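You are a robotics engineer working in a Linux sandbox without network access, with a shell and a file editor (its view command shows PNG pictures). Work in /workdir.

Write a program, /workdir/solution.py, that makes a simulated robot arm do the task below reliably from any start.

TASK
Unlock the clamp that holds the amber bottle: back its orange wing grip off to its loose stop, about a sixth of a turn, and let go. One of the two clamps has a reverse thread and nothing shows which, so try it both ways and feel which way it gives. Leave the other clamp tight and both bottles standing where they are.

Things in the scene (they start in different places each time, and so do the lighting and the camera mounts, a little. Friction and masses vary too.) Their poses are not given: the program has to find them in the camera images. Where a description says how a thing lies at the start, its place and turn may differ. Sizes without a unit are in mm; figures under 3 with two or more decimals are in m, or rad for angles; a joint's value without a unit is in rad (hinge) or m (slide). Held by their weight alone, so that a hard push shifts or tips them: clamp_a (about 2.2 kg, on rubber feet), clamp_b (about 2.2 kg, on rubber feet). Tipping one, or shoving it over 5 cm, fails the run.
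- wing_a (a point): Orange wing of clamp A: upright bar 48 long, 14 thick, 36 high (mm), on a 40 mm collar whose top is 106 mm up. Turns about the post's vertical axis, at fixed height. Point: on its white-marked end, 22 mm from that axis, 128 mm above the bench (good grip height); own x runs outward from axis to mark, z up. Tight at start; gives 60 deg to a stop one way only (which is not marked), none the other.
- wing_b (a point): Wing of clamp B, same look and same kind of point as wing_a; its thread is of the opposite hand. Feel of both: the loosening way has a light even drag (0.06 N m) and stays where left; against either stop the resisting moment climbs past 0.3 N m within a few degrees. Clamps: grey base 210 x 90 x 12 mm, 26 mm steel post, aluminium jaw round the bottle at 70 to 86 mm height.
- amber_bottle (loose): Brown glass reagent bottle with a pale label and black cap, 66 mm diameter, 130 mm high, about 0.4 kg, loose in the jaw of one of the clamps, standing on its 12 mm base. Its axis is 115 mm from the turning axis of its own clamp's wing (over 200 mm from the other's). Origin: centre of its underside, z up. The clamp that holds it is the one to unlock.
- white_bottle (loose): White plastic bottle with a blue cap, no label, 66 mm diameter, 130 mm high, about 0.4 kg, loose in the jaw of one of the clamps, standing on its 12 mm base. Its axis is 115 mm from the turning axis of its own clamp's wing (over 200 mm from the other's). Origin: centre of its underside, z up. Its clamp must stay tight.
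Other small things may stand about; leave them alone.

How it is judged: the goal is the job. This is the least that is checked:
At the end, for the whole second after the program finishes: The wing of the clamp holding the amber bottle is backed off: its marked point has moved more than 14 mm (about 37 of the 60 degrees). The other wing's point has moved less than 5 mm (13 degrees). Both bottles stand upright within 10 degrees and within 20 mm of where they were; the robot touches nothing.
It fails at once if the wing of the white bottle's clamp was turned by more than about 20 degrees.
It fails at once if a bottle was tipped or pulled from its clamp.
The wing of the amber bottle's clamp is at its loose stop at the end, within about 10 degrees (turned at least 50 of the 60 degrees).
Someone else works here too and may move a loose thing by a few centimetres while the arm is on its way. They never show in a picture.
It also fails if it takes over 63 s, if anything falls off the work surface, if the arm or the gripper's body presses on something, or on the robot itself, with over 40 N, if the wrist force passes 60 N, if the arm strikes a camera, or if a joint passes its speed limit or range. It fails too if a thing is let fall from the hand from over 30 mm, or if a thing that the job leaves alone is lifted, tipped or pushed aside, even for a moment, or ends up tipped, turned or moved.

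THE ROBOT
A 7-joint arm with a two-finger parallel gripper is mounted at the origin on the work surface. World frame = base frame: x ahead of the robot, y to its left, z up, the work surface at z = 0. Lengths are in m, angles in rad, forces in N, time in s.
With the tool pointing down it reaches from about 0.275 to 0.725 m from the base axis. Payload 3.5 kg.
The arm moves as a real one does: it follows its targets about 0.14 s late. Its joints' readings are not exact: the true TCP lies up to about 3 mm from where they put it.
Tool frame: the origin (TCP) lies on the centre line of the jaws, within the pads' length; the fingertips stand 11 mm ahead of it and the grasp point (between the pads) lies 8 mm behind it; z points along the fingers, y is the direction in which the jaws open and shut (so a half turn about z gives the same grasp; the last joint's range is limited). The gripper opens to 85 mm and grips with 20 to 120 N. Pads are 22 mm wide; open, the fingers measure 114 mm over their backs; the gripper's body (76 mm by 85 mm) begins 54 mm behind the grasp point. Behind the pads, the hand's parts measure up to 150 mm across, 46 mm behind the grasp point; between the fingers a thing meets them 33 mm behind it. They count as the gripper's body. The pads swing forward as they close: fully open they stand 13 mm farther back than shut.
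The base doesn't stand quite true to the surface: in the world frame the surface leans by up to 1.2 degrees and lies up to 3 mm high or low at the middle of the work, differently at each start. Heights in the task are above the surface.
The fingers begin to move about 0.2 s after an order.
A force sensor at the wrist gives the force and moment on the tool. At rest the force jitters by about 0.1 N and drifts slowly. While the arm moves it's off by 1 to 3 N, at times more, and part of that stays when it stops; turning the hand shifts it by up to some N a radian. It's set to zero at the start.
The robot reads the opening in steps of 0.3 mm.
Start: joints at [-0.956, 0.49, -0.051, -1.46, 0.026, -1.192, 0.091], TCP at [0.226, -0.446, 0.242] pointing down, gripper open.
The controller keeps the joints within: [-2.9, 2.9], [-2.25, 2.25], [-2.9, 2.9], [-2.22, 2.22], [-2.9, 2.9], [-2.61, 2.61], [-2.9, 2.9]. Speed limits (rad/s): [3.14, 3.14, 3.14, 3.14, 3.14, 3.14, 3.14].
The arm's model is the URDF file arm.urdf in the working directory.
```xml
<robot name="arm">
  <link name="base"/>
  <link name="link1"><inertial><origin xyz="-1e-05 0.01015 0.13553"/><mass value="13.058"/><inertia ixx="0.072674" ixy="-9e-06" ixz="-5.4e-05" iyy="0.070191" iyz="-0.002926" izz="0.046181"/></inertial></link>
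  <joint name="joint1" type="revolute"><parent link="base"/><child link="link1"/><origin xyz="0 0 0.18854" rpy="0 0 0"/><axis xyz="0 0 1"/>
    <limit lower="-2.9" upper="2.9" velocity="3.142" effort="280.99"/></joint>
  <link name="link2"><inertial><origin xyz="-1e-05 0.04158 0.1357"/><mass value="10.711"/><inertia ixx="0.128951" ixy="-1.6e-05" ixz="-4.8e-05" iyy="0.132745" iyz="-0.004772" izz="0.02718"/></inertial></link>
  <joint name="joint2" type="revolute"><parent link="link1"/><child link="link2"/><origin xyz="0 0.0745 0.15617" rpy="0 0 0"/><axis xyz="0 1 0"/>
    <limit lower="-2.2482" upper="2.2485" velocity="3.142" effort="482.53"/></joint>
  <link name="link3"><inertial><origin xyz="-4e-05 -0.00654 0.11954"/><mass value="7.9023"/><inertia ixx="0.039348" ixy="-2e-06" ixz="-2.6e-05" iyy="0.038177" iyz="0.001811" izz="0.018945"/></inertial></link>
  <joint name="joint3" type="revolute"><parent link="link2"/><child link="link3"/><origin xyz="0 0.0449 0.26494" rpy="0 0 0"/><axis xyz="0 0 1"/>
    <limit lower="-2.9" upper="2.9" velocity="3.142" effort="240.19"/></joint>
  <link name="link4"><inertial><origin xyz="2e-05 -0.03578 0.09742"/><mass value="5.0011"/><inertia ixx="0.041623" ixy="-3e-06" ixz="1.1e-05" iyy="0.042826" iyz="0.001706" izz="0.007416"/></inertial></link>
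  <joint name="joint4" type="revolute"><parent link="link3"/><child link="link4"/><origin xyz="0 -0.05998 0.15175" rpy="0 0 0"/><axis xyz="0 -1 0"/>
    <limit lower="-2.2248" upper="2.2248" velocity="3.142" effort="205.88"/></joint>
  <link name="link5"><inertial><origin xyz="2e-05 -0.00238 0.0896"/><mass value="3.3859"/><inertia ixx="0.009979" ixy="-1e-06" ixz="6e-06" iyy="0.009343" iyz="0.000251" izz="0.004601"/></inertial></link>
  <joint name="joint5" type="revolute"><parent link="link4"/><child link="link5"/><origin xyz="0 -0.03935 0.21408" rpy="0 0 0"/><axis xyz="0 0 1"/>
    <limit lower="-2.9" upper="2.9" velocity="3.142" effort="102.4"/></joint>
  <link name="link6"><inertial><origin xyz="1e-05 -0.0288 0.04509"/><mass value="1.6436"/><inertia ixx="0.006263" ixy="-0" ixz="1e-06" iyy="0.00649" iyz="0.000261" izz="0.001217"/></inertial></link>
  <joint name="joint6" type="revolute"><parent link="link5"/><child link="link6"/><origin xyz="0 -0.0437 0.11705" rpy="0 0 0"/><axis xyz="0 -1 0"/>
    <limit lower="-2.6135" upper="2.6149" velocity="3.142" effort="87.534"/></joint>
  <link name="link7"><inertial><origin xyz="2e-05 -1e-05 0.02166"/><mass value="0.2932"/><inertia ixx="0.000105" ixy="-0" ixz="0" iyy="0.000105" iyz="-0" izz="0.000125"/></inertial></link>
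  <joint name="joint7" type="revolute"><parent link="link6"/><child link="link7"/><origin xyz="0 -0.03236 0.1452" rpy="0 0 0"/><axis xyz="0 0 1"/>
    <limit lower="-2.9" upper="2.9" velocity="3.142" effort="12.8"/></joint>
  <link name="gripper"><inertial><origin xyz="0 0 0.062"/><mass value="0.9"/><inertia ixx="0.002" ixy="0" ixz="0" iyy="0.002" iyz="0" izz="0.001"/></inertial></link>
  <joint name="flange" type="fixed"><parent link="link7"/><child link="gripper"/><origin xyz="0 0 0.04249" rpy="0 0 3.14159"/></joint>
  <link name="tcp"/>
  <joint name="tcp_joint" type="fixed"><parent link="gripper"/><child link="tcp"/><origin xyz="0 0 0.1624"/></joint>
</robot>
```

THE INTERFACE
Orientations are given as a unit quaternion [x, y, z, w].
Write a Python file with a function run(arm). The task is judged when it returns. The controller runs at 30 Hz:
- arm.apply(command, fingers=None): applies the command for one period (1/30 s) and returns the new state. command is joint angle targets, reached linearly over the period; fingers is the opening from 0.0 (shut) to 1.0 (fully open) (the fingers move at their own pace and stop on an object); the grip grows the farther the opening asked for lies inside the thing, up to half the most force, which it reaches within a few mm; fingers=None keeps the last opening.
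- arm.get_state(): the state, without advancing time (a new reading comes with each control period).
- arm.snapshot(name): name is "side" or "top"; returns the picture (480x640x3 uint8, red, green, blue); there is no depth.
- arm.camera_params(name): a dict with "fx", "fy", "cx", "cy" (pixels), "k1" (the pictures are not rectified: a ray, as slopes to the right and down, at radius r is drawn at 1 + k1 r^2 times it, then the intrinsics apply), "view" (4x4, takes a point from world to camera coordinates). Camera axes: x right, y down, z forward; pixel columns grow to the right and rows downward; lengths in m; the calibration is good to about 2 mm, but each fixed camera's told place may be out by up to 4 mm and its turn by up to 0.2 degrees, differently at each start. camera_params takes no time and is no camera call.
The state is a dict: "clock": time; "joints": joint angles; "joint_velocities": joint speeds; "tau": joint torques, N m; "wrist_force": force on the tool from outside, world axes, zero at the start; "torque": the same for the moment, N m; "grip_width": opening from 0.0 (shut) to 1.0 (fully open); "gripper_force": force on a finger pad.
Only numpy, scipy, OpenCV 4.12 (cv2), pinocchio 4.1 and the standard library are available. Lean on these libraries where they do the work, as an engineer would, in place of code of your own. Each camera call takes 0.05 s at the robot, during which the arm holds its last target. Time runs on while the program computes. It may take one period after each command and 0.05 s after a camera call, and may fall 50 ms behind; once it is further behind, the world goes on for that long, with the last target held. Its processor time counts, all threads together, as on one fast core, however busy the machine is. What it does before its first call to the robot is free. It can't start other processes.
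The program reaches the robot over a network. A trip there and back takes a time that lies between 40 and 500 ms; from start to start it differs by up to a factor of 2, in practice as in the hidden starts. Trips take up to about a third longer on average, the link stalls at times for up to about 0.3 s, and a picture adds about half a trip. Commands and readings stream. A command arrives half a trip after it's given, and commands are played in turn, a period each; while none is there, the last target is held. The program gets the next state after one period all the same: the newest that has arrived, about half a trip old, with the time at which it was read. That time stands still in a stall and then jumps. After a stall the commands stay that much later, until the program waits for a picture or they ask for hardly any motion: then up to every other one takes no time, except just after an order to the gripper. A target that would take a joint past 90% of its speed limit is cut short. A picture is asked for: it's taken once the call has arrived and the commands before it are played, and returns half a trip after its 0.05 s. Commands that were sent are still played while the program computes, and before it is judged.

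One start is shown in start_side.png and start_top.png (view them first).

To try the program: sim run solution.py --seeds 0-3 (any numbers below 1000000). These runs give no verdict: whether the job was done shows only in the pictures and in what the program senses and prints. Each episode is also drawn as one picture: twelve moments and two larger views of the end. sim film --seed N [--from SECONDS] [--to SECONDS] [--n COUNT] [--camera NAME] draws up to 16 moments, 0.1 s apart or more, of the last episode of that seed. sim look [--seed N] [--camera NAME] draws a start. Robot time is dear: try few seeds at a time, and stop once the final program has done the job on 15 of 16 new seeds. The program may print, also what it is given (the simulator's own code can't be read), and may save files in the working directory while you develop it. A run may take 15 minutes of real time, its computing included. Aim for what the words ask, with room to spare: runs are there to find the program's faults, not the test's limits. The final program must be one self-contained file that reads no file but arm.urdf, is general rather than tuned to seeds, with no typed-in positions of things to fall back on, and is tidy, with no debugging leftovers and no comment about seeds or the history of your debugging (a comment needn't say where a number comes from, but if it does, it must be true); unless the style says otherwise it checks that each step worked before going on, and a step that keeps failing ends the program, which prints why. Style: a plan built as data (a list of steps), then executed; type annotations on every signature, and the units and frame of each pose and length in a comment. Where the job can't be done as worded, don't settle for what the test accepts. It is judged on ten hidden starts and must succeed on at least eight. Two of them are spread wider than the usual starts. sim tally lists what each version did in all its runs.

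View /workdir/start_side.png

View /workdir/start_top.png

```bash
cd /workdir; ls -la; sim --help; nproc; python -V
```

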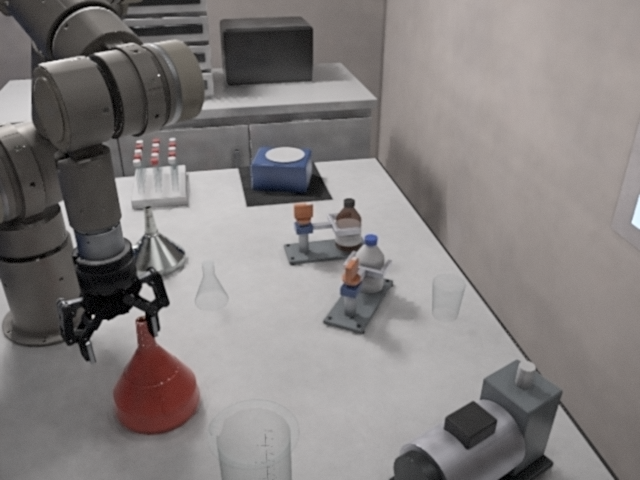

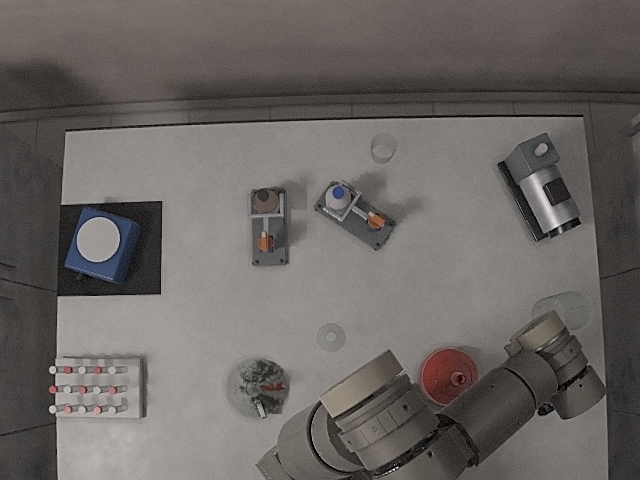

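```text
total 824
drwxr-xr-x  3 agent agent   4096 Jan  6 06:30 .
drwxr-xr-x 23 root  root    4096 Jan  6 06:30 ..
-rw-r--r--  1 agent agent   3506 Jan  1  1970 arm.urdf
drwxr-xr-x  2 agent agent   4096 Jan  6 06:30 pics
-rw-r--r--  1 agent agent 376553 Jan  1  1970 start_side.png
-rw-r--r--  1 agent agent 449580 Jan  1  1970 start_top.png
usage: sim [-h] {run,look,film,tally} ...

positional arguments:
  {run,look,film,tally}

options:
  -h, --help            show this help message and exit
4
Python 3.13.15
```

```bash
cd /workdir; ls pics; sim run -h; sim look -h; sim film -h; python -c "
import cv2
a=cv2.imread('start_top.png')[160:280,230:410];b=cv2.imread('start_side.png')[185:345,260:420]
cv2.imwrite('/tmp/a.png',cv2.resize(a,None,fx=7,fy=7,interpolation=cv2.INTER_CUBIC));cv2.imwrite('/tmp/b.png',cv2.resize(b,None,fx=6,fy=6,interpolation=cv2.INTER_CUBIC))"
```

View /tmp/a.png

View /tmp/b.png

```text
usage: sim run [-h] [--seeds SEEDS] [--film] program

positional arguments:
  program

options:
  -h, --help     show this help message and exit
  --seeds SEEDS
  --film
usage: sim look [-h] [--seed SEED] [--camera CAMERA]

options:
  -h, --help       show this help message and exit
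  --seed SEED
  --camera CAMERA
usage: sim film [-h] [--seed SEED] [--from START] [--to STOP] [--n N]
                [--camera CAMERA]

options:
  -h, --help       show this help message and exit
  --seed SEED
  --from START
  --to STOP
  --n N
  --camera CAMERA
```

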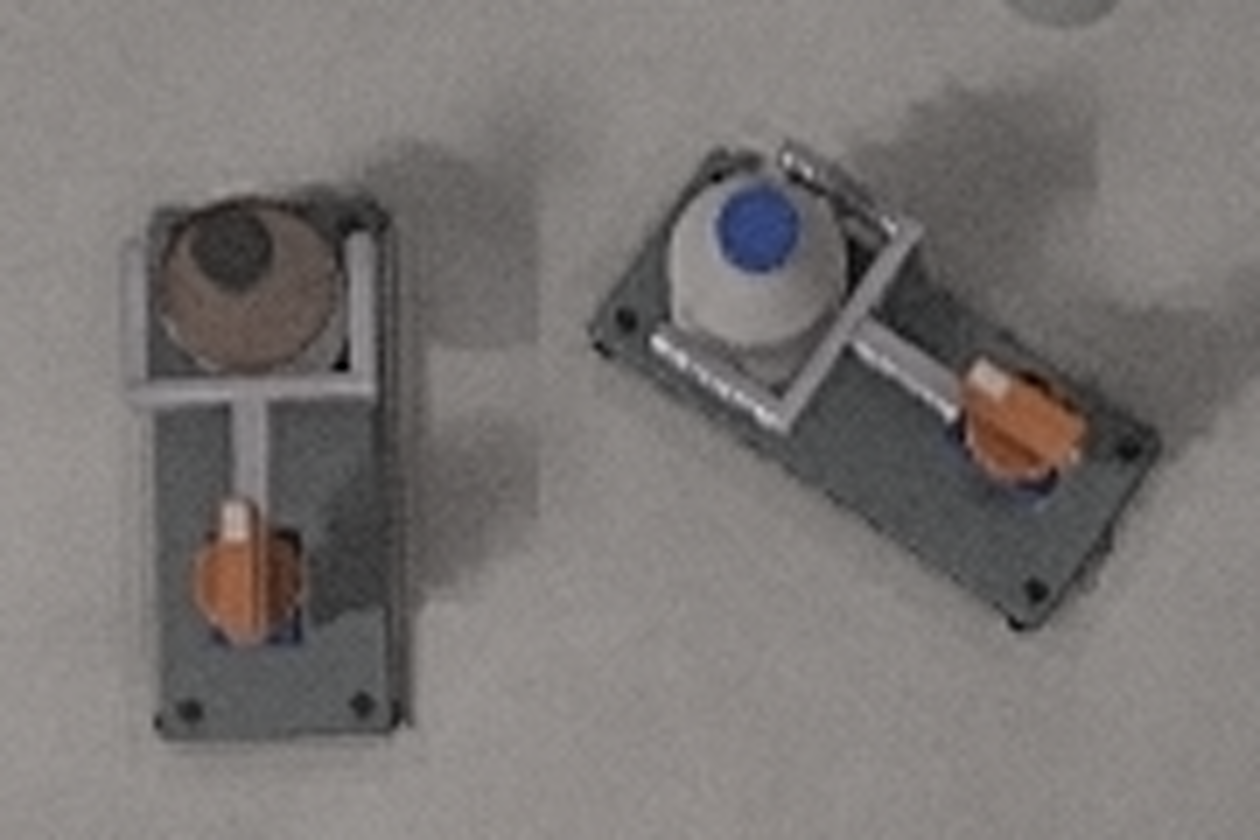

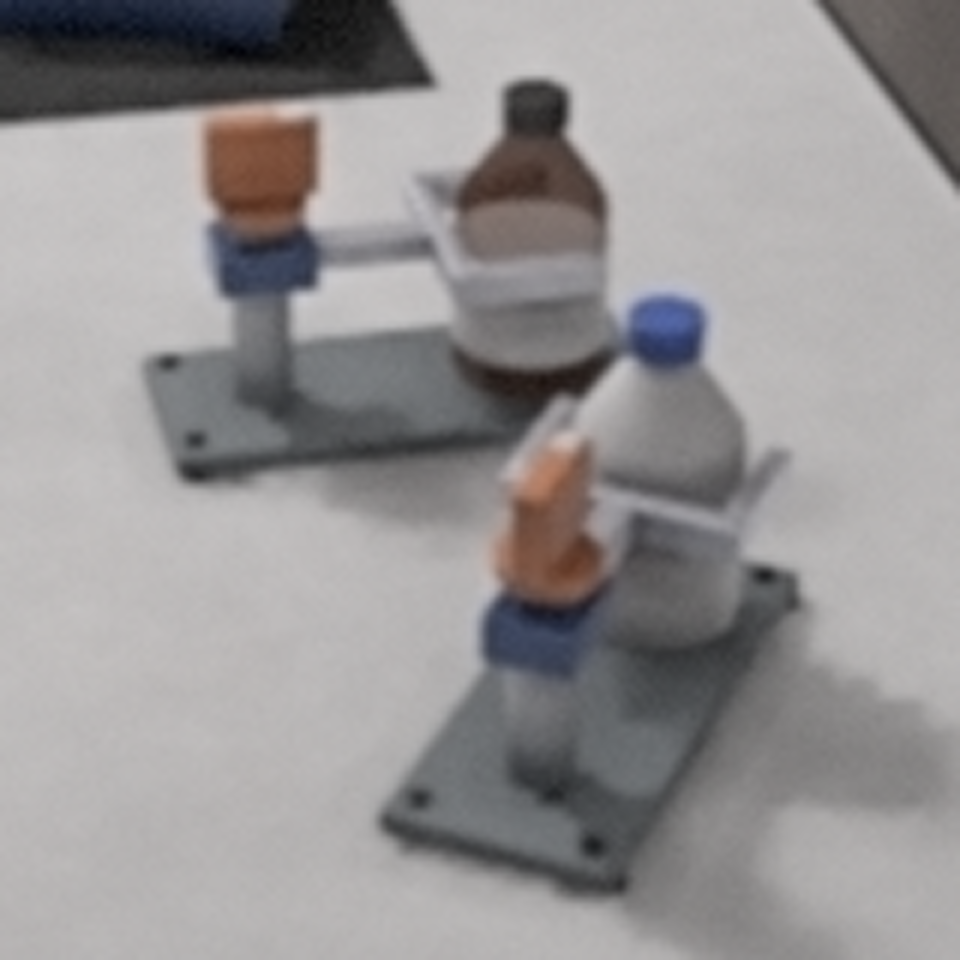

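```bash
cd /workdir; mkdir -p data; cat > cap.py <<'E'
import pickle,glob,numpy as np
def run(arm):
    d={}
    s=arm.get_state(); print(s)
    for n in('top','side'):
        d[n]=arm.snapshot(n); d[n+'_p']=arm.camera_params(n); print(n,d[n+'_p'],arm.get_state()['clock'])
    d['top2']=arm.snapshot('top')
    import time
    pickle.dump(d,open('data/c%d.pkl'%time.time_ns(),'wb'))
E
time sim run cap.py --seeds 0-11 | cut -c1-400 | head -80; ls data pics
```

```text
seed 0: ran (2.26 s)
  peaks (forces smoothed over 0.04 s; joint_speed as a share of its limit): {'wrist_N': 0.06, 'joint_speed': 0.0}
  printed:
    {'clock': 0.0, 'joints': array([-0.95548659,  0.48994136, -0.04890451, -1.46664386,  0.02672038,
           -1.19233145,  0.09111719]), 'joint_velocities': array([-0.00053081, -0.00126945, -0.00086529,  0.00067444,  0.00125661,
            0.00250626,  0.00029645]), 'tau': array([-8.07321294e-01, -7.42860407e+01, -7.53586301e+00,  2.30674690e+01,
           -2.00281050e+00, -5.98601546e-02,  4.52063251e-03]), 'wrist_force': array([0., 0., 0.]), 'torque': array([-0.00156379, -0.00101152, -0.00235219]), 'gripper_force': 0.0, 'grip_width': 1.0001405152224825}
    top {'fx': 657.8087974913855, 'fy': 657.8087974913855, 'cx': 319.5607599767567, 'cy': 246.76217837887384, 'k1': -0.19809626228748503, 'view': array([[-0.00589335, -0.99992949, -0.01030908, -0.00846616],
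           [-0.98699895,  0.00747241, -0.16055292,  0.59393115],
           [ 0.16061863,  0.00922886, -0.9869734 ,  1.6693578 ],
           [ 0.        ,  0.        ,  0.        ,  1.        ]])} 0.225
    side {'fx': 600.4216071242081, 'fy': 600.4216071242081, 'cx': 319.9432290120206, 'cy': 249.28464503637434, 'k1': -0.07138529159185725, 'view': array([[ 0.98250645, -0.18610629,  0.00674671, -0.58038135],
           [-0.08379442, -0.47414678, -0.87644927,  0.13916668],
           [ 0.16631166,  0.86055173, -0.48144694,  1.27483122],
           [ 0.        ,  0.        ,  0.        ,  1.        ]])} 0.5417
seed 1: ran (2.8 s)
  peaks (forces smoothed over 0.04 s; joint_speed as a share of its limit): {'wrist_N': 0.06, 'joint_speed': 0.0}
  printed:
    {'clock': 0.0, 'joints': array([-0.9557151 ,  0.48995125, -0.04908236, -1.46664657,  0.02669244,
           -1.1922981 ,  0.0910951 ]), 'joint_velocities': array([-0.00085158, -0.00041878,  0.00297136,  0.00215665,  0.00146187,
            0.00142559,  0.00073139]), 'tau': array([ 7.35196869e-01, -7.43144077e+01, -6.85080546e+00,  2.30480520e+01,
           -1.93472760e+00, -6.48004675e-02,  4.44813459e-03]), 'wrist_force': array([0., 0., 0.]), 'torque': array([ 0.00232116, -0.00531071,  0.00157123]), 'gripper_force': 0.0, 'grip_width': 1.0001405152224825}
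    top {'fx': 657.8087974913855, 'fy': 657.8087974913855, 'cx': 319.5607599767567, 'cy': 246.76217837887384, 'k1': -0.19809626228748503, 'view': array([[-2.00448413e-02, -9.99795470e-01, -2.68743849e-03,
             1.42409769e-02],
           [-9.88474697e-01,  2.02211496e-02, -1.50029595e-01,
             5.92880007e-01],
           [ 1.50053253e-01, -3.50854479e-04, -9.88677854e-01,
             1.69737308e+00],
           [ 0.00000000e+00,  0.00000000e+00,  0.00000000e+00,
             1.00000000e+00]])} 0.3333
    side {'fx': 600.4216071242081, 'fy': 600.4216071242081, 'cx': 319.9432290120206, 'cy': 249.28464503637434, 'k1': -0.07138529159185725, 'view': array([[ 0.97843759, -0.20266541, -0.03983234, -0.56903976],
           [-0.13609636, -0.4875498 , -0.86242274,  0.17060843],
           [ 0.15536301,  0.84924786, -0.50461907,  1.27555319],
           [ 0.        ,  0.        ,  0.        ,  1.        ]])} 0.8583
seed 2: ran (2.39 s)
  peaks (forces smoothed over 0.04 s; joint_speed as a share of its limit): {'wrist_N': 0.06, 'joint_speed': 0.0}
  printed:
    {'clock': 0.0, 'joints': array([-0.95540498,  0.48995211, -0.04885482, -1.46664599,  0.02671858,
           -1.19229387,  0.09110271]), 'joint_velocities': array([ 0.00319742,  0.00040769,  0.00260248, -0.0018754 ,  0.00133129,
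            0.00094565,  0.000511  ]), 'tau': array([-1.14848140e+00, -7.42837041e+01, -7.67137252e+00,  2.30707072e+01,
           -2.01624955e+00, -5.84187053e-02, -6.39359298e-04]), 'wrist_force': array([0., 0., 0.]), 'torque': array([ 0.00058458,  0.00304978, -0.00166102]), 'gripper_force': 0.0, 'grip_width': 1.0001405152224825}
    top {'fx': 657.8087974913855, 'fy': 657.8087974913855, 'cx': 319.5607599767567, 'cy': 246.76217837887384, 'k1': -0.19809626228748503, 'view': array([[ 0.01473498, -0.99987162,  0.00629501, -0.02129022],
           [-0.98579302, -0.01558042, -0.16724049,  0.59653374],
           [ 0.16731709, -0.00374129, -0.98589604,  1.68851264],
           [ 0.        ,  0.        ,  0.        ,  1.        ]])} 0.275
    side {'fx': 600.4216071242081, 'fy': 600.4216071242081, 'cx': 319.9432290120206, 'cy': 249.28464503637434, 'k1': -0.07138529159185725, 'view': array([[ 0.97994393, -0.19893466,  0.01161439, -0.58744484],
           [-0.0909086 , -0.49815611, -0.8623086 ,  0.13529279],
           [ 0.17732885,  0.84395823, -0.50624992,  1.27358667],
           [ 0.        ,  0.        ,  0.        ,  1.        ]])} 0.625
seed 3: ran (2.16 s)
  peaks (forces smoothed over 0.04 s; joint_speed as a share of its limit): {'wrist_N': 0.07, 'joint_speed': 0.0}
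  printed:
    {'clock': 0.0, 'joints': array([-0.95537781,  0.48995046, -0.04876899, -1.46659049,  0.02675383,
           -1.19227687,  0.09110642]), 'joint_velocities': array([ 2.25711677e-03,  7.58448322e-04,  9.60204882e-04, -1.61834395e-03,
            5.18513830e-04, -5.43591132e-04,  4.39053952e-05]), 'tau': array([-1.08497663e+00, -7.53741515e+01, -8.19361942e+00,  2.28642792e+01,
           -2.03306344e+00, -1.08086077e-01,  5.40439714e-03]), 'wrist_force': array([0., 0., 0.]), 'torque': array([-0.00154483, -0.0021476 , -0.00328405]), 'gripper_force': 0.0, 'grip_width': 1.0001405152224825}
    top {'fx': 657.8087974913855, 'fy': 657.8087974913855, 'cx': 319.5607599767567, 'cy': 246.76217837887384, 'k1': -0.19809626228748503, 'view': array([[ 2.32483684e-02, -9.99688369e-01, -9.09273286e-03,
             9.95843122e-04],
           [-9.86438681e-01, -2.14601971e-02, -1.62721196e-01,
             5.72529724e-01],
           [ 1.62475355e-01,  1.27524257e-02, -9.86630191e-01,
             1.68904785e+00],
           [ 0.00000000e+00,  0.00000000e+00,  0.00000000e+00,
             1.00000000e+00]])} 0.2083
    side {'fx': 600.4216071242081, 'fy': 600.4216071242081, 'cx': 319.9432290120206, 'cy': 249.28464503637434, 'k1': -0.07138529159185725, 'view': array([[ 0.98036779, -0.19526761,  0.02737818, -0.56540328],
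           [-0.07135558, -0.48078308, -0.87393135,  0.13178177],
           [ 0.18381345,  0.85482056, -0.48527768,  1.24712941],
           [ 0.        ,  0.        ,  0.        ,  1.        ]])} 0.475
seed 4: ran (2.38 s)
  peaks (forces smoothed over 0.04 s; joint_speed as a share of its limit): {'wrist_N': 0.07, 'joint_speed': 0.0}
  printed:
    {'clock': 0.0, 'joints': array([-0.9557017 ,  0.48995185, -0.04904448, -1.46661195,  0.02669745,
           -1.1922952 ,  0.09108189]), 'joint_velocities': array([ 4.09586333e-04, -1.23661549e-03, -8.75889334e-05,  7.12558783e-04,
            8.70153686e-04, -5.61251619e-04,  1.03419276e-04]), 'tau': array([ 5.23926890e-01, -7.46530479e+01, -7.00179688e+00,  2.29840782e+01,
           -1.94502937e+00, -7.56163137e-02, -1.78826620e-03]), 'wrist_force': array([0., 0., 0.]), 'torque': array([ 0.00609986, -0.00438117,  0.00655055]), 'gripper_force': 0.0, 'grip_width': 1.0001405152224825}
    top {'fx': 657.8087974913855, 'fy': 657.8087974913855, 'cx': 319.5607599767567, 'cy': 246.76217837887384, 'k1': -0.19809626228748503, 'view': array([[ 1.31128962e-02, -9.99901927e-01, -4.91826515e-03,
            -1.18139127e-03],
           [-9.87660194e-01, -1.21843555e-02, -1.56137381e-01,
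             5.96662009e-01],
           [ 1.56062142e-01,  6.90498798e-03, -9.87723103e-01,
data:
c1799217064510238934.pkl
c1799217064547874901.pkl
c1799217064737388155.pkl
c1799217064938134515.pkl
c1799217074197776646.pkl
c1799217074367672336.pkl
c1799217074508402213.pkl
c1799217074661368657.pkl
c1799217081991907869.pkl
c1799217083332077888.pkl
c1799217083365401311.pkl
c1799217083489004985.pkl

pics:

real	0m31.496s
user	0m0.046s
sys	0m0.008s
```

```bash
cd /workdir; python -c "
import cv2,glob,pickle,numpy as np
D=[pickle.load(open(f,'rb')) for f in sorted(glob.glob('data/c*.pkl'))]
for n,sl in(('top',np.s_[90:390,130:530]),('side',np.s_[120:420,160:560])):
  im=np.vstack([np.hstack([d[n][sl] for d in D[i*4:i*4+4]]) for i in range(3)])
  cv2.imwrite('/tmp/%s.png'%n,im[...,::-1])
"
```

View /tmp/top.png

View /tmp/side.png

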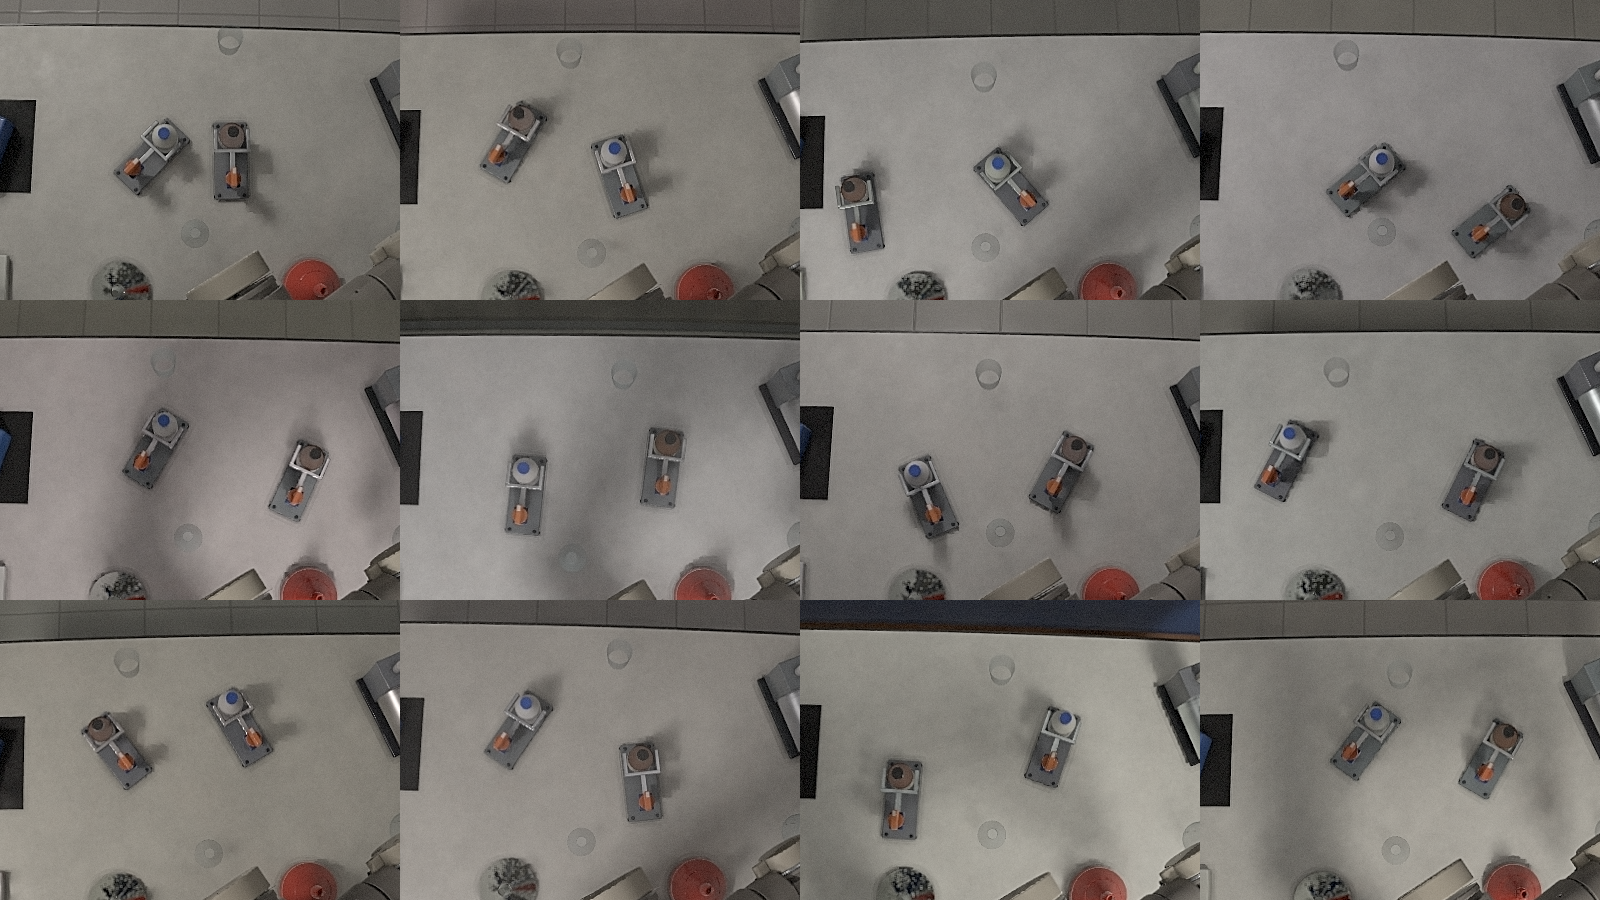

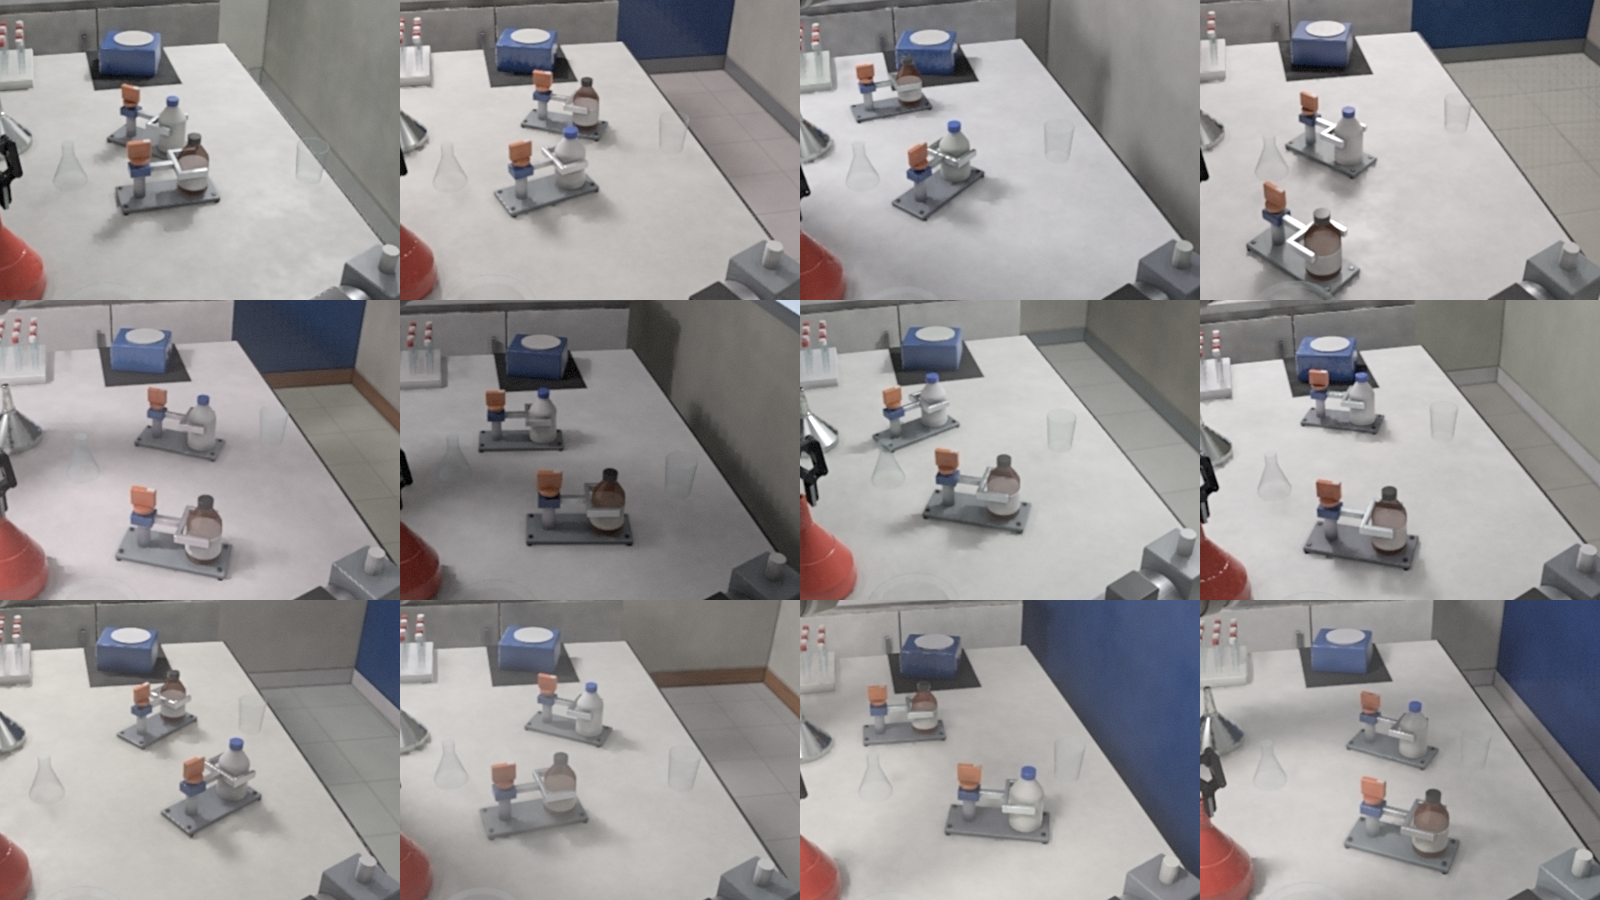

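```bash
cd /workdir; cat > /tmp/z.py <<'E'
import cv2,glob,pickle,numpy as np
D=[pickle.load(open(f,'rb')) for f in sorted(glob.glob('data/c*.pkl'))]
rows=[]
for n in('top','side'):
  T=[]
  for d in D:
    im=d[n];hsv=cv2.cvtColor(cv2.GaussianBlur(im,(0,0),.8),cv2.COLOR_RGB2HSV)
    m=((hsv[...,0]>=6)&(hsv[...,0]<=20)&(hsv[...,1]>100)&(hsv[...,2]>60)).astype('u1')
    k,l,st,c=cv2.connectedComponentsWithStats(m)
    o=[]
    for i in range(1,k):
      if st[i,4]>40:
        o.append((c[i].round().astype(int).tolist(),int(st[i,4]),np.median(hsv[l==i],0).astype(int).tolist()))
        x,y=c[i].round().astype(int)
        if 100<st[i,4]<700 and 20<x<620 and 130<y<400 and np.median(hsv[l==i],0)[2]>80: T.append(cv2.resize(im[y-20:y+20,x-20:x+20],None,fx=5,fy=5,interpolation=cv2.INTER_CUBIC))
    print(n,o)
  T=(T+[T[0]*0]*24)[:24]
  rows+= [np.hstack(T[i*8:i*8+8]) for i in range(3)]
cv2.imwrite('/tmp/a.png',np.vstack(rows)[...,::-1])
E
python /tmp/z.py
```

View /tmp/a.png

```text
top [([262, 258], 145, [10, 138, 97]), ([363, 269], 136, [10, 141, 120])]
top [([226, 245], 136, [10, 138, 116]), ([358, 284], 148, [10, 132, 122])]
top [([358, 290], 139, [9, 135, 131]), ([188, 323], 150, [9, 140, 120])]
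top [([275, 279], 106, [10, 136, 122]), ([409, 323], 136, [10, 137, 113])]
top [([271, 251], 154, [9, 143, 103]), ([425, 286], 138, [8, 134, 133])]
top [([393, 276], 107, [10, 119, 121]), ([249, 305], 135, [10, 127, 137])]
top [([383, 276], 123, [10, 138, 114]), ([263, 305], 158, [10, 136, 108])]
top [([199, 265], 135, [9, 139, 103]), ([397, 286], 129, [8, 142, 120])]
top [([384, 228], 164, [9, 136, 122]), ([256, 252], 150, [9, 136, 132])]
top [([231, 232], 121, [9, 124, 126]), ([377, 292], 129, [8, 127, 130])]
top [([379, 252], 149, [10, 141, 117]), ([225, 310], 156, [10, 134, 118])]
top [([279, 242], 146, [9, 140, 97]), ([415, 262], 147, [9, 141, 133])]
side [([290, 216], 207, [9, 123, 134]), ([299, 272], 329, [9, 118, 125])]
side [([302, 200], 200, [9, 121, 138]), ([280, 273], 332, [9, 122, 136])]
side [([225, 193], 180, [8, 120, 142]), ([278, 277], 265, [8, 114, 129])]
side [([268, 224], 188, [9, 119, 130]), ([234, 319], 311, [9, 114, 126])]
side [([316, 218], 134, [6, 106, 151]), ([624, 306], 147, [11, 101, 104]), ([302, 320], 357, [7, 109, 179])]
side [([255, 220], 243, [9, 129, 98]), ([309, 303], 427, [9, 121, 96])]
side [([252, 218], 207, [10, 117, 157]), ([306, 281], 307, [9, 111, 124])]
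side [([278, 200], 169, [7, 115, 144]), ([288, 313], 362, [7, 119, 120])]
side [([353, 284], 59, [9, 106, 147]), ([354, 295], 101, [8, 107, 127])]
side [([623, 290], 492, [11, 105, 121])]
side [([237, 215], 178, [9, 110, 169]), ([328, 295], 292, [9, 108, 169])]
side [([332, 311], 257, [7, 106, 184])]
```

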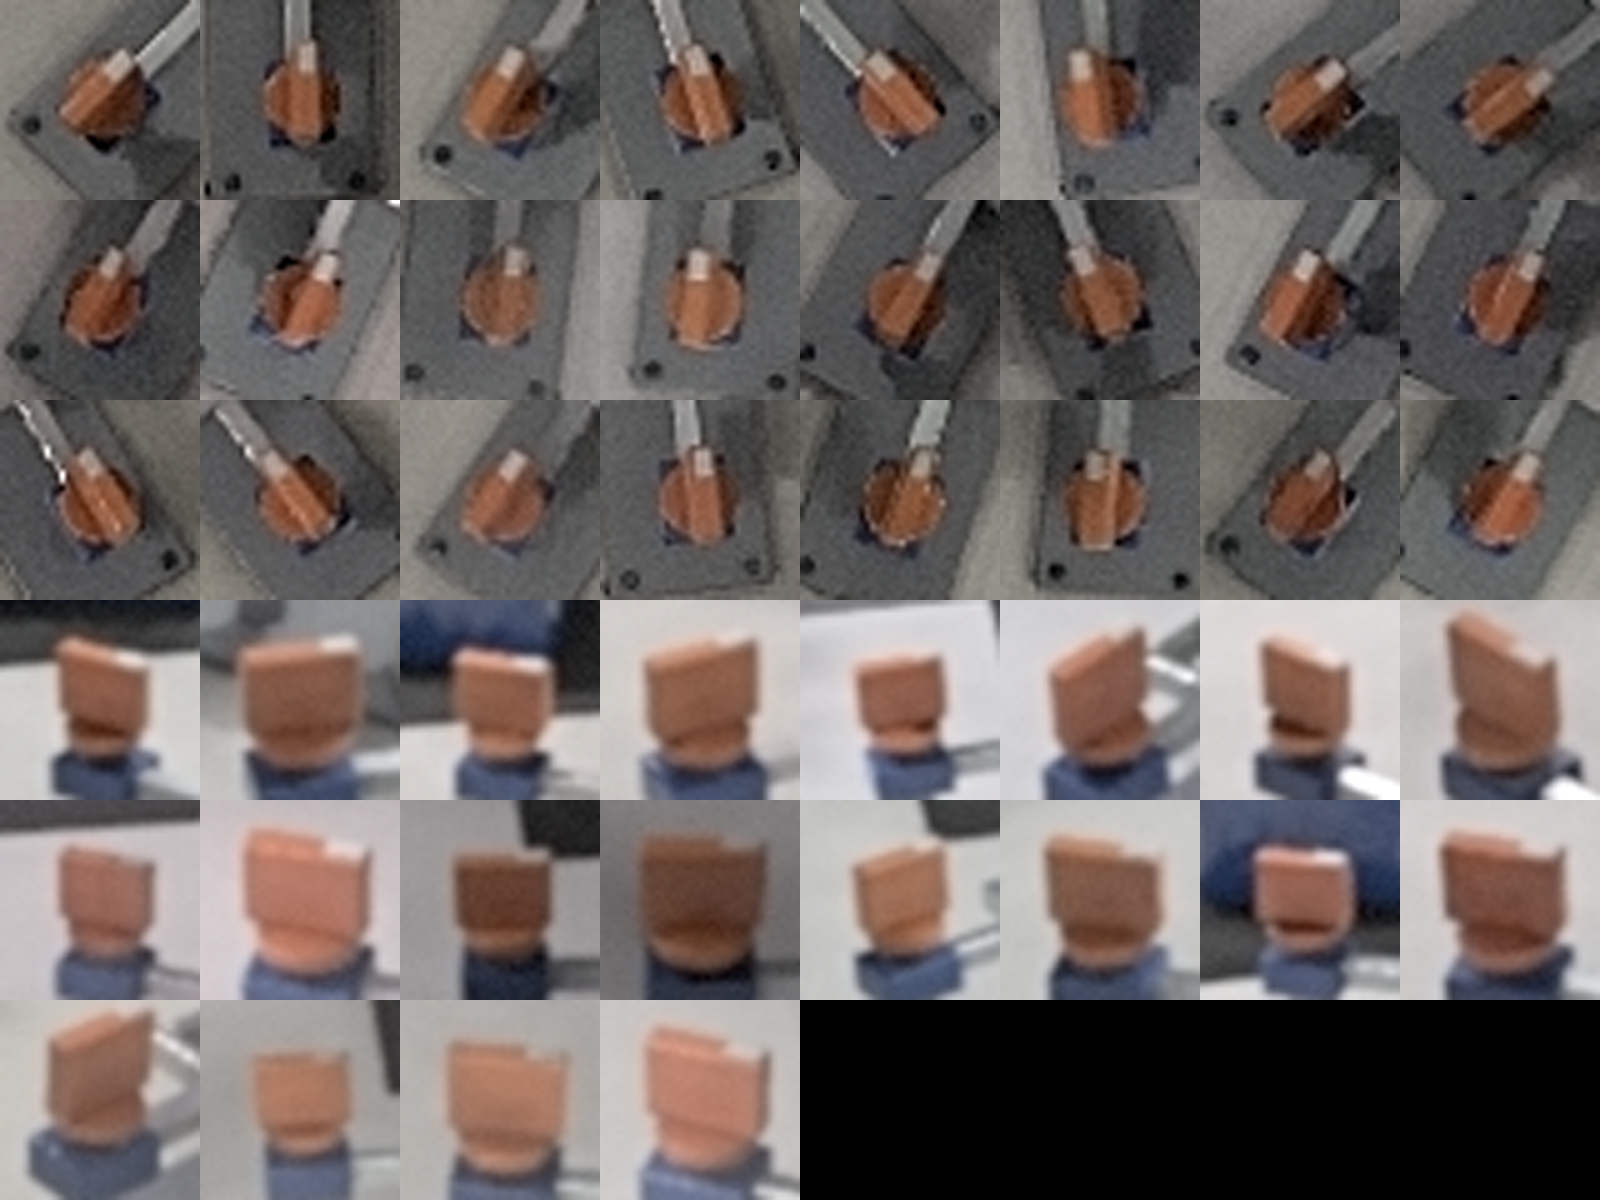

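```bash
cd /workdir; cat > vis.py <<'E'
from __future__ import annotations
from dataclasses import dataclass
from typing import Any, Callable
import cv2
import numpy as np
from scipy.optimize import least_squares
from scipy.special import expit
Array = np.ndarray
class StepFailed(Exception):
    """A step did not achieve what it is for; the message says why."""
BAR_LENGTH, BAR_THICKNESS = 0.048, 0.014
BAR_BOTTOM, BAR_TOP = 0.106, 0.142
BAR_MIDDLE = (BAR_BOTTOM + BAR_TOP) / 2
COLLAR_RADIUS, COLLAR_BOTTOM = 0.020, 0.098
MARK_LENGTH, MARK_WIDTH = 0.014, 0.011
BOTTLE_REACH = 0.115
BOTTLE_RADIUS = 0.033
SHOULDER_HEIGHT, CAP_HEIGHT = 0.100, 0.138
#BEGIN
class View:
    """One picture with its calibration and its colours, balanced so that the bench is grey."""

    def __init__(self, picture: Array, params: dict[str, Any]) -> None:
        self.matrix = np.array([[params["fx"], 0, params["cx"]], [0, params["fy"], params["cy"]], [0, 0, 1]])
        self.distortion = np.array([params["k1"], 0.0, 0.0, 0.0])
        view = np.asarray(params["view"], float)
        self.rotation, self.shift = view[:3, :3], view[:3, 3]  # world to camera; m
        self.centre = -self.rotation.T @ self.shift  # m, world
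        rgb = cv2.GaussianBlur(picture.astype(np.float32), (0, 0), 0.7)
        bench = np.median(rgb[160:360:4, 200:440:4].reshape(-1, 3), axis=0)
        self.rgb = rgb / bench
        self.hue, self.saturation, self.value = cv2.split(cv2.cvtColor(self.rgb, cv2.COLOR_RGB2HSV))  # hue in deg

    def project(self, points: Array) -> Array:
        """Pixels (n x 2) of points (n x 3; m, world)."""
        local = np.reshape(points, (-1, 3)) @ self.rotation.T + self.shift
        return cv2.projectPoints(local, np.zeros(3), np.zeros(3), self.matrix, self.distortion)[0][:, 0]

    def on_plane(self, pixel: Array, height: float) -> Array:
        """The point (m, world) that a pixel shows at a height (m, world)."""
        slopes = cv2.undistortPoints(np.array([[pixel]], float), self.matrix, self.distortion)[0, 0]
        ray = self.rotation.T @ np.append(slopes, 1.0)
        return self.centre + ray * (height - self.centre[2]) / ray[2]

    def pixel_size(self, point: Array) -> float:
        """The length (m) that one pixel covers at a point (m, world)."""
        return float((self.rotation @ point + self.shift)[2] / self.matrix[0, 0])

    def coloured(self, hues: tuple[float, float], saturation: float) -> Array:
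        """Mask of the pixels within a range of hue (deg) and over a saturation."""
        return (self.hue > hues[0]) & (self.hue < hues[1]) & (self.saturation > saturation) & (self.value > 0.2)

    def blobs(self, mask: Array, height: float, areas: tuple[float, float]) -> list[Array]:
        """Centres (m, world) at a height (m, world) of the mask's blobs within a range of area (m^2)."""
        _, _, stats, centres = cv2.connectedComponentsWithStats(mask.astype(np.uint8))
        found = []
        for count, centre in zip(stats[1:, cv2.CC_STAT_AREA], centres[1:]):
            if count >= 12:
                point = self.on_plane(centre, height)
                if areas[0] < count * self.pixel_size(point) ** 2 < areas[1]:
                    found.append(point)
        return found

    def share(self, mask: Array, points: Array) -> float:
        """The share of points (n x 3; m, world) that fall on a mask."""
        columns, rows = np.clip(np.round(self.project(points)).astype(int), 0, np.array(mask.shape[::-1]) - 1).T
        return float(mask[rows, columns].mean())


def direction(heading: float) -> Array:
    """The level unit vector (world) at a heading (rad from world x, about z)."""
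    return np.array([np.cos(heading), np.sin(heading), 0.0])


def ring(radius: float, height: float, count: int) -> Array:
    """Points (m) on a level circle round the z axis; radius and height in m."""
    return np.array([radius * direction(a) + [0, 0, height] for a in np.linspace(0, 2 * np.pi, count, endpoint=False)])


# Corners of the wing's convex parts (m; wing frame: origin on the axis at the bench, x to the mark, z up).
BAR = np.array(list(product((-BAR_LENGTH / 2, BAR_LENGTH / 2), (-BAR_THICKNESS / 2, BAR_THICKNESS / 2),
                            (BAR_BOTTOM, BAR_TOP))))
COLLAR = np.vstack([ring(COLLAR_RADIUS, COLLAR_BOTTOM, 16), ring(COLLAR_RADIUS, BAR_BOTTOM, 16)])
MARK = np.array(list(product((BAR_LENGTH / 2 - MARK_LENGTH, BAR_LENGTH / 2), (-MARK_WIDTH / 2, MARK_WIDTH / 2),
                             (BAR_TOP,))))


def cover(corners: Array, pixels: Array) -> Array:
    """How far (0 to 1) each pixel lies within the blurred convex hull of some corners (pixels)."""
    sides = ConvexHull(corners).equations
    return expit(-(pixels @ sides[:, :2].T + sides[:, 2]).max(axis=1) / EDGE_BLUR)


def fit_wing(view: View, guess: Array, heading: float) -> tuple[Array, float, float]:
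    """Fit the wing's outline to the orange near a guess (m, world), which also fixes its height.

    Returns the middle of the bar (m, world), its heading (rad, world) and the overlap (0 to 1) reached.
    """
    column, row = np.round(view.project(guess)[0]).astype(int)
    half = int(0.045 / view.pixel_size(guess))
    rows, columns = np.mgrid[row - half:row + half + 1, column - half:column + half + 1].reshape(2, -1)
    rows, columns = np.clip(rows, 0, view.hue.shape[0] - 1), np.clip(columns, 0, view.hue.shape[1] - 1)
    pixels = np.column_stack([columns, rows]).astype(float)
    red, _, blue = view.rgb[rows, columns].T
    warmth = (red - blue) / np.sqrt(red + 0.05)
    seen = np.clip(warmth / max(np.percentile(warmth, 92), 0.1) * 2 - 0.4, 0, 1)

    def drawn(x: Array) -> Array:
        turn = Rotation.from_euler("z", x[2]).as_matrix()
        foot = [x[0], x[1], guess[2] - BAR_MIDDLE]
        bar, collar, mark = (cover(view.project(part @ turn.T + foot), pixels) for part in (BAR, COLLAR, MARK))
        return np.maximum(bar, collar) * (1 - mark)

    best = least_squares(lambda x: drawn(x) - seen, [guess[0], guess[1], heading], x_scale=[0.002, 0.002, 0.1],
                         xtol=1e-4, ftol=1e-4, max_nfev=25).x
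    model = drawn(best)
    overlap = np.minimum(model, seen).sum() / np.maximum(model, seen).sum()
    return np.array([best[0], best[1], guess[2]]), float(best[2]), float(overlap)
#END
from itertools import product
E
python - <<'E'
s=open('/workdir/vis.py').read()
s=s.replace("from itertools import product\n","").replace("import cv2\n","import cv2\nfrom itertools import product\nfrom scipy.spatial import ConvexHull\nfrom scipy.spatial.transform import Rotation\nEDGE_BLUR=0.4\n")
open('/workdir/vis.py','w').write(s)
E
cat > /tmp/t.py <<'E'
import sys;sys.path.insert(0,'/workdir')
from vis import *
import glob,pickle,time
np.set_printoptions(precision=4,suppress=True)
D=[pickle.load(open(f,'rb')) for f in sorted(glob.glob('data/c*.pkl'))]
M=[]
for d in D:
    t=time.time()
    T=View(d['top'],d['top_p']);S=View(d['side'],d['side_p']);T2=View(d['top2'],d['top_p'])
    W=T.blobs(T.coloured((8,40),.4),BAR_MIDDLE,(4e-4,18e-4))
    C=T.blobs(T.coloured((200,250),.4),CAP_HEIGHT,(3e-4,12e-4))
    br=T.coloured((0,45),.15)&(T.value<.95)
    B=T.blobs(br,.1,(15e-4,45e-4))
    M.append(np.dstack([T.coloured((8,40),.4),br,T.coloured((200,250),.4)])[90:390,130:530]*255)
    print(len(W),len(C),len(B))
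    for w in W:
        b=min(C+B,key=lambda b:abs(np.linalg.norm((b-w)[:2])-.115))
        h=np.arctan2(*(b-w)[1::-1])
        p,a,o=fit_wing(T,w,h);p3,a3,o3=fit_wing(T2,w,h);p2,a2,o2=fit_wing(S,p,h)
        h=np.arctan2(*(b-p)[1::-1])
        k=T.project(b+ring(.022,0,12)).round().astype(int)
        print('  ',p,p3-p,p2-p,'%.3f h %.1f dtop %.1f %.1f dside %.1f  ov %.2f %.2f'%(np.linalg.norm((b-p)[:2]),*np.degrees([h,a-h,a3-h,a2-h]),o,o2),b[2],[round(float(np.median(x[k[:,1],k[:,0]])),2) for x in (T.hue,T.saturation,T.value)])
    print(time.time()-t)
cv2.imwrite('/tmp/a.png',np.vstack([np.hstack(M[i*4:i*4+4]) for i in range(3)]).astype('u1')[...,::-1])
E
python /tmp/t.py
```

View /tmp/a.png

```text
2 1 0
   [0.5327 0.1587 0.124 ] [-0.      0.0001  0.    ] [-0.0011 -0.0075  0.    ] 0.115 h -43.2 dtop 1.9 1.6 dside -14.1  ov 0.87 0.88 0.1379999999999999 [214.91, 0.04, 1.03]
   [ 0.5109 -0.0964  0.124 ] [ 0.     -0.0001  0.    ] [-0.0018 -0.0099  0.    ] 0.206 h 59.0 dtop -4.7 -15.4 dside -60.0  ov 0.77 0.88 0.1379999999999999 [214.91, 0.04, 1.03]
1.2819933891296387
2 1 0
   [0.593 0.224 0.124] [ 0. -0.  0.] [-0.005   0.0077  0.    ] 0.299 h -88.4 dtop 58.1 58.0 dside 56.7  ov 0.88 0.88 0.13800000000000012 [227.14, 0.06, 0.91]
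   [ 0.492  -0.1086  0.124 ] [-0.     -0.0001  0.    ] [-0.0039  0.0015  0.    ] 0.114 h 17.4 dtop -3.4 -1.9 dside 18.1  ov 0.88 0.90 0.13800000000000012 [227.14, 0.06, 0.91]
1.1293632984161377
2 1 1
   [ 0.4743 -0.0904  0.124 ] [-0. -0.  0.] [ 0.0044 -0.0092  0.    ] 0.115 h 39.3 dtop -4.4 -4.4 dside 10.4  ov 0.87 0.91 0.13800000000000012 [190.58, 0.04, 0.82]
   [0.3981 0.3434 0.124 ] [-0. -0.  0.] [ 0.0036 -0.0108  0.    ] 0.105 h 4.1 dtop 3.4 3.5 dside -3.9  ov 0.88 0.87 0.10000000000000009 [18.99, 0.19, 0.62]
0.889498233795166
2 1 1
   [0.5039 0.0957 0.124 ] [0.     0.0001 0.    ] [-0.0062  0.003   0.    ] 0.114 h -49.8 dtop -1.1 -1.0 dside -9.7  ov 0.87 0.85 0.13800000000000012 [223.49, 0.04, 0.97]
   [ 0.3965 -0.2433  0.124 ] [-0.0001  0.0002  0.    ] [-0.0049 -0.0034  0.    ] 0.107 h -50.0 dtop -2.4 -1.8 dside -8.1  ov 0.88 0.85 0.10000000000000009 [20.12, 0.24, 0.48]
0.8060455322265625
2 1 0
   [0.5763 0.1309 0.124 ] [0. 0. 0.] [-0.0004  0.0087  0.    ] 0.115 h -30.1 dtop 3.6 3.6 dside -18.3  ov 0.86 0.86 0.1379999999999999 [208.64, 0.06, 0.82]
   [ 0.4914 -0.2642  0.124 ] [-0.      0.0001  0.    ] [-0.      0.0082  0.    ] 0.384 h 61.4 dtop -23.9 -18.9 dside -71.9  ov 0.74 0.89 0.1379999999999999 [208.64, 0.06, 0.82]
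1.421478509902954
2 2 1
   [ 0.521  -0.2027  0.124 ] [-0. -0.  0.] [0.0012 0.01   0.    ] 0.101 h -3.7 dtop -5.2 -5.1 dside -3.3  ov 0.86 0.94 0.10000000000000009 [22.54, 0.21, 0.58]
   [0.4422 0.1597 0.124 ] [ 0.0001 -0.0001  0.    ] [0.003  0.0153 0.    ] 0.115 h -4.9 dtop -1.1 -1.0 dside 3.2  ov 0.85 0.91 0.13800000000000012 [227.45, 0.03, 1.01]
0.6770172119140625
2 1 0
   [ 0.5091 -0.1505  0.124 ] [ 0.0003 -0.0003  0.    ] [-0.0041 -0.0011  0.    ] 0.346 h 85.7 dtop -0.5 -6.6 dside 42.1  ov 0.73 0.89 0.1379999999999999 [229.71, 0.06, 0.98]
   [0.4321 0.1476 0.124 ] [ 0.0001 -0.      0.    ] [-0.0035  0.01    0.    ] 0.113 h 24.5 dtop 1.2 4.3 dside 15.8  ov 0.86 0.91 0.1379999999999999 [229.71, 0.06, 0.98]
0.8660068511962891
2 1 0
   [0.5336 0.2977 0.124 ] [ 0. -0.  0.] [-0.0016  0.0148  0.    ] 0.115 h -28.7 dtop -0.7 -0.7 dside -5.7  ov 0.87 0.88 0.1379999999999999 [229.41, 0.06, 0.9]
   [ 0.474  -0.2045  0.124 ] [-0.0002 -0.      0.    ] [-0.001  -0.0042  0.    ] 0.475 h 70.3 dtop -24.4 -25.9 dside -37.5  ov 0.76 0.79 0.1379999999999999 [229.41, 0.06, 0.9]
1.5635111331939697
2 1 0
   [ 0.6378 -0.1717  0.124 ] [0.0001 0.0001 0.    ] [-0.0091  0.0035  0.    ] 0.114 h 29.2 dtop 0.5 0.3 dside 10.0  ov 0.86 0.91 0.13800000000000012 [236.78, 0.07, 0.83]
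   [0.5856 0.1576 0.124 ] [-0. -0.  0.] [-0.0111  0.0037  0.    ] 0.313 h -60.9 dtop 7.8 7.8 dside -2.1  ov 0.78 0.77 0.13800000000000012 [236.78, 0.07, 0.83]
1.2201488018035889
2 1 0
   [0.5989 0.2122 0.124 ] [-0.  0.  0.] [-0.0013  0.0213  0.    ] 0.115 h -32.9 dtop 0.5 0.5 dside -1.2  ov 0.88 0.91 0.1379999999999999 [226.5, 0.06, 0.9]
   [ 0.455  -0.1634  0.124 ] [ 0.0001 -0.      0.    ] [-0.0003  0.0133  0.    ] 0.395 h 52.5 dtop -44.5 -44.9 dside -45.8  ov 0.87 0.90 0.1379999999999999 [226.5, 0.06, 0.9]
1.359870195388794
3 1 1
   [ 0.9163 -0.3674  0.124 ] [-0.0006  0.0001  0.    ] [0.0003 0.0012 0.    ] 0.284 h 145.1 dtop 1.9 1.6 dside 1.0  ov 0.22 0.00 0.1379999999999999 [221.96, 0.04, 1.03]
   [ 0.5753 -0.1703  0.124 ] [-0.0001 -0.      0.    ] [-0.0023 -0.0031  0.    ] 0.114 h -17.9 dtop -4.7 -4.7 dside 8.4  ov 0.88 0.92 0.1379999999999999 [221.96, 0.04, 1.03]
   [0.4185 0.2169 0.124 ] [-0. -0.  0.] [-0.0025 -0.0049  0.    ] 0.107 h -6.6 dtop 3.9 4.0 dside 6.9  ov 0.87 0.90 0.10000000000000009 [14.43, 0.22, 0.57]
1.4536409378051758
2 1 1
   [0.5946 0.1121 0.124 ] [0.0001 0.     0.    ] [0.0044 0.0033 0.    ] 0.113 h -36.9 dtop 4.0 3.7 dside -4.0  ov 0.86 0.88 0.1379999999999999 [220.4, 0.06, 0.87]
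   [ 0.5391 -0.2361  0.124 ] [-0. -0.  0.] [0.0043 0.0066 0.    ] 0.106 h -30.3 dtop 0.4 0.3 dside 12.3  ov 0.87 0.87 0.10000000000000009 [19.51, 0.25, 0.68]
0.9612212181091309
```

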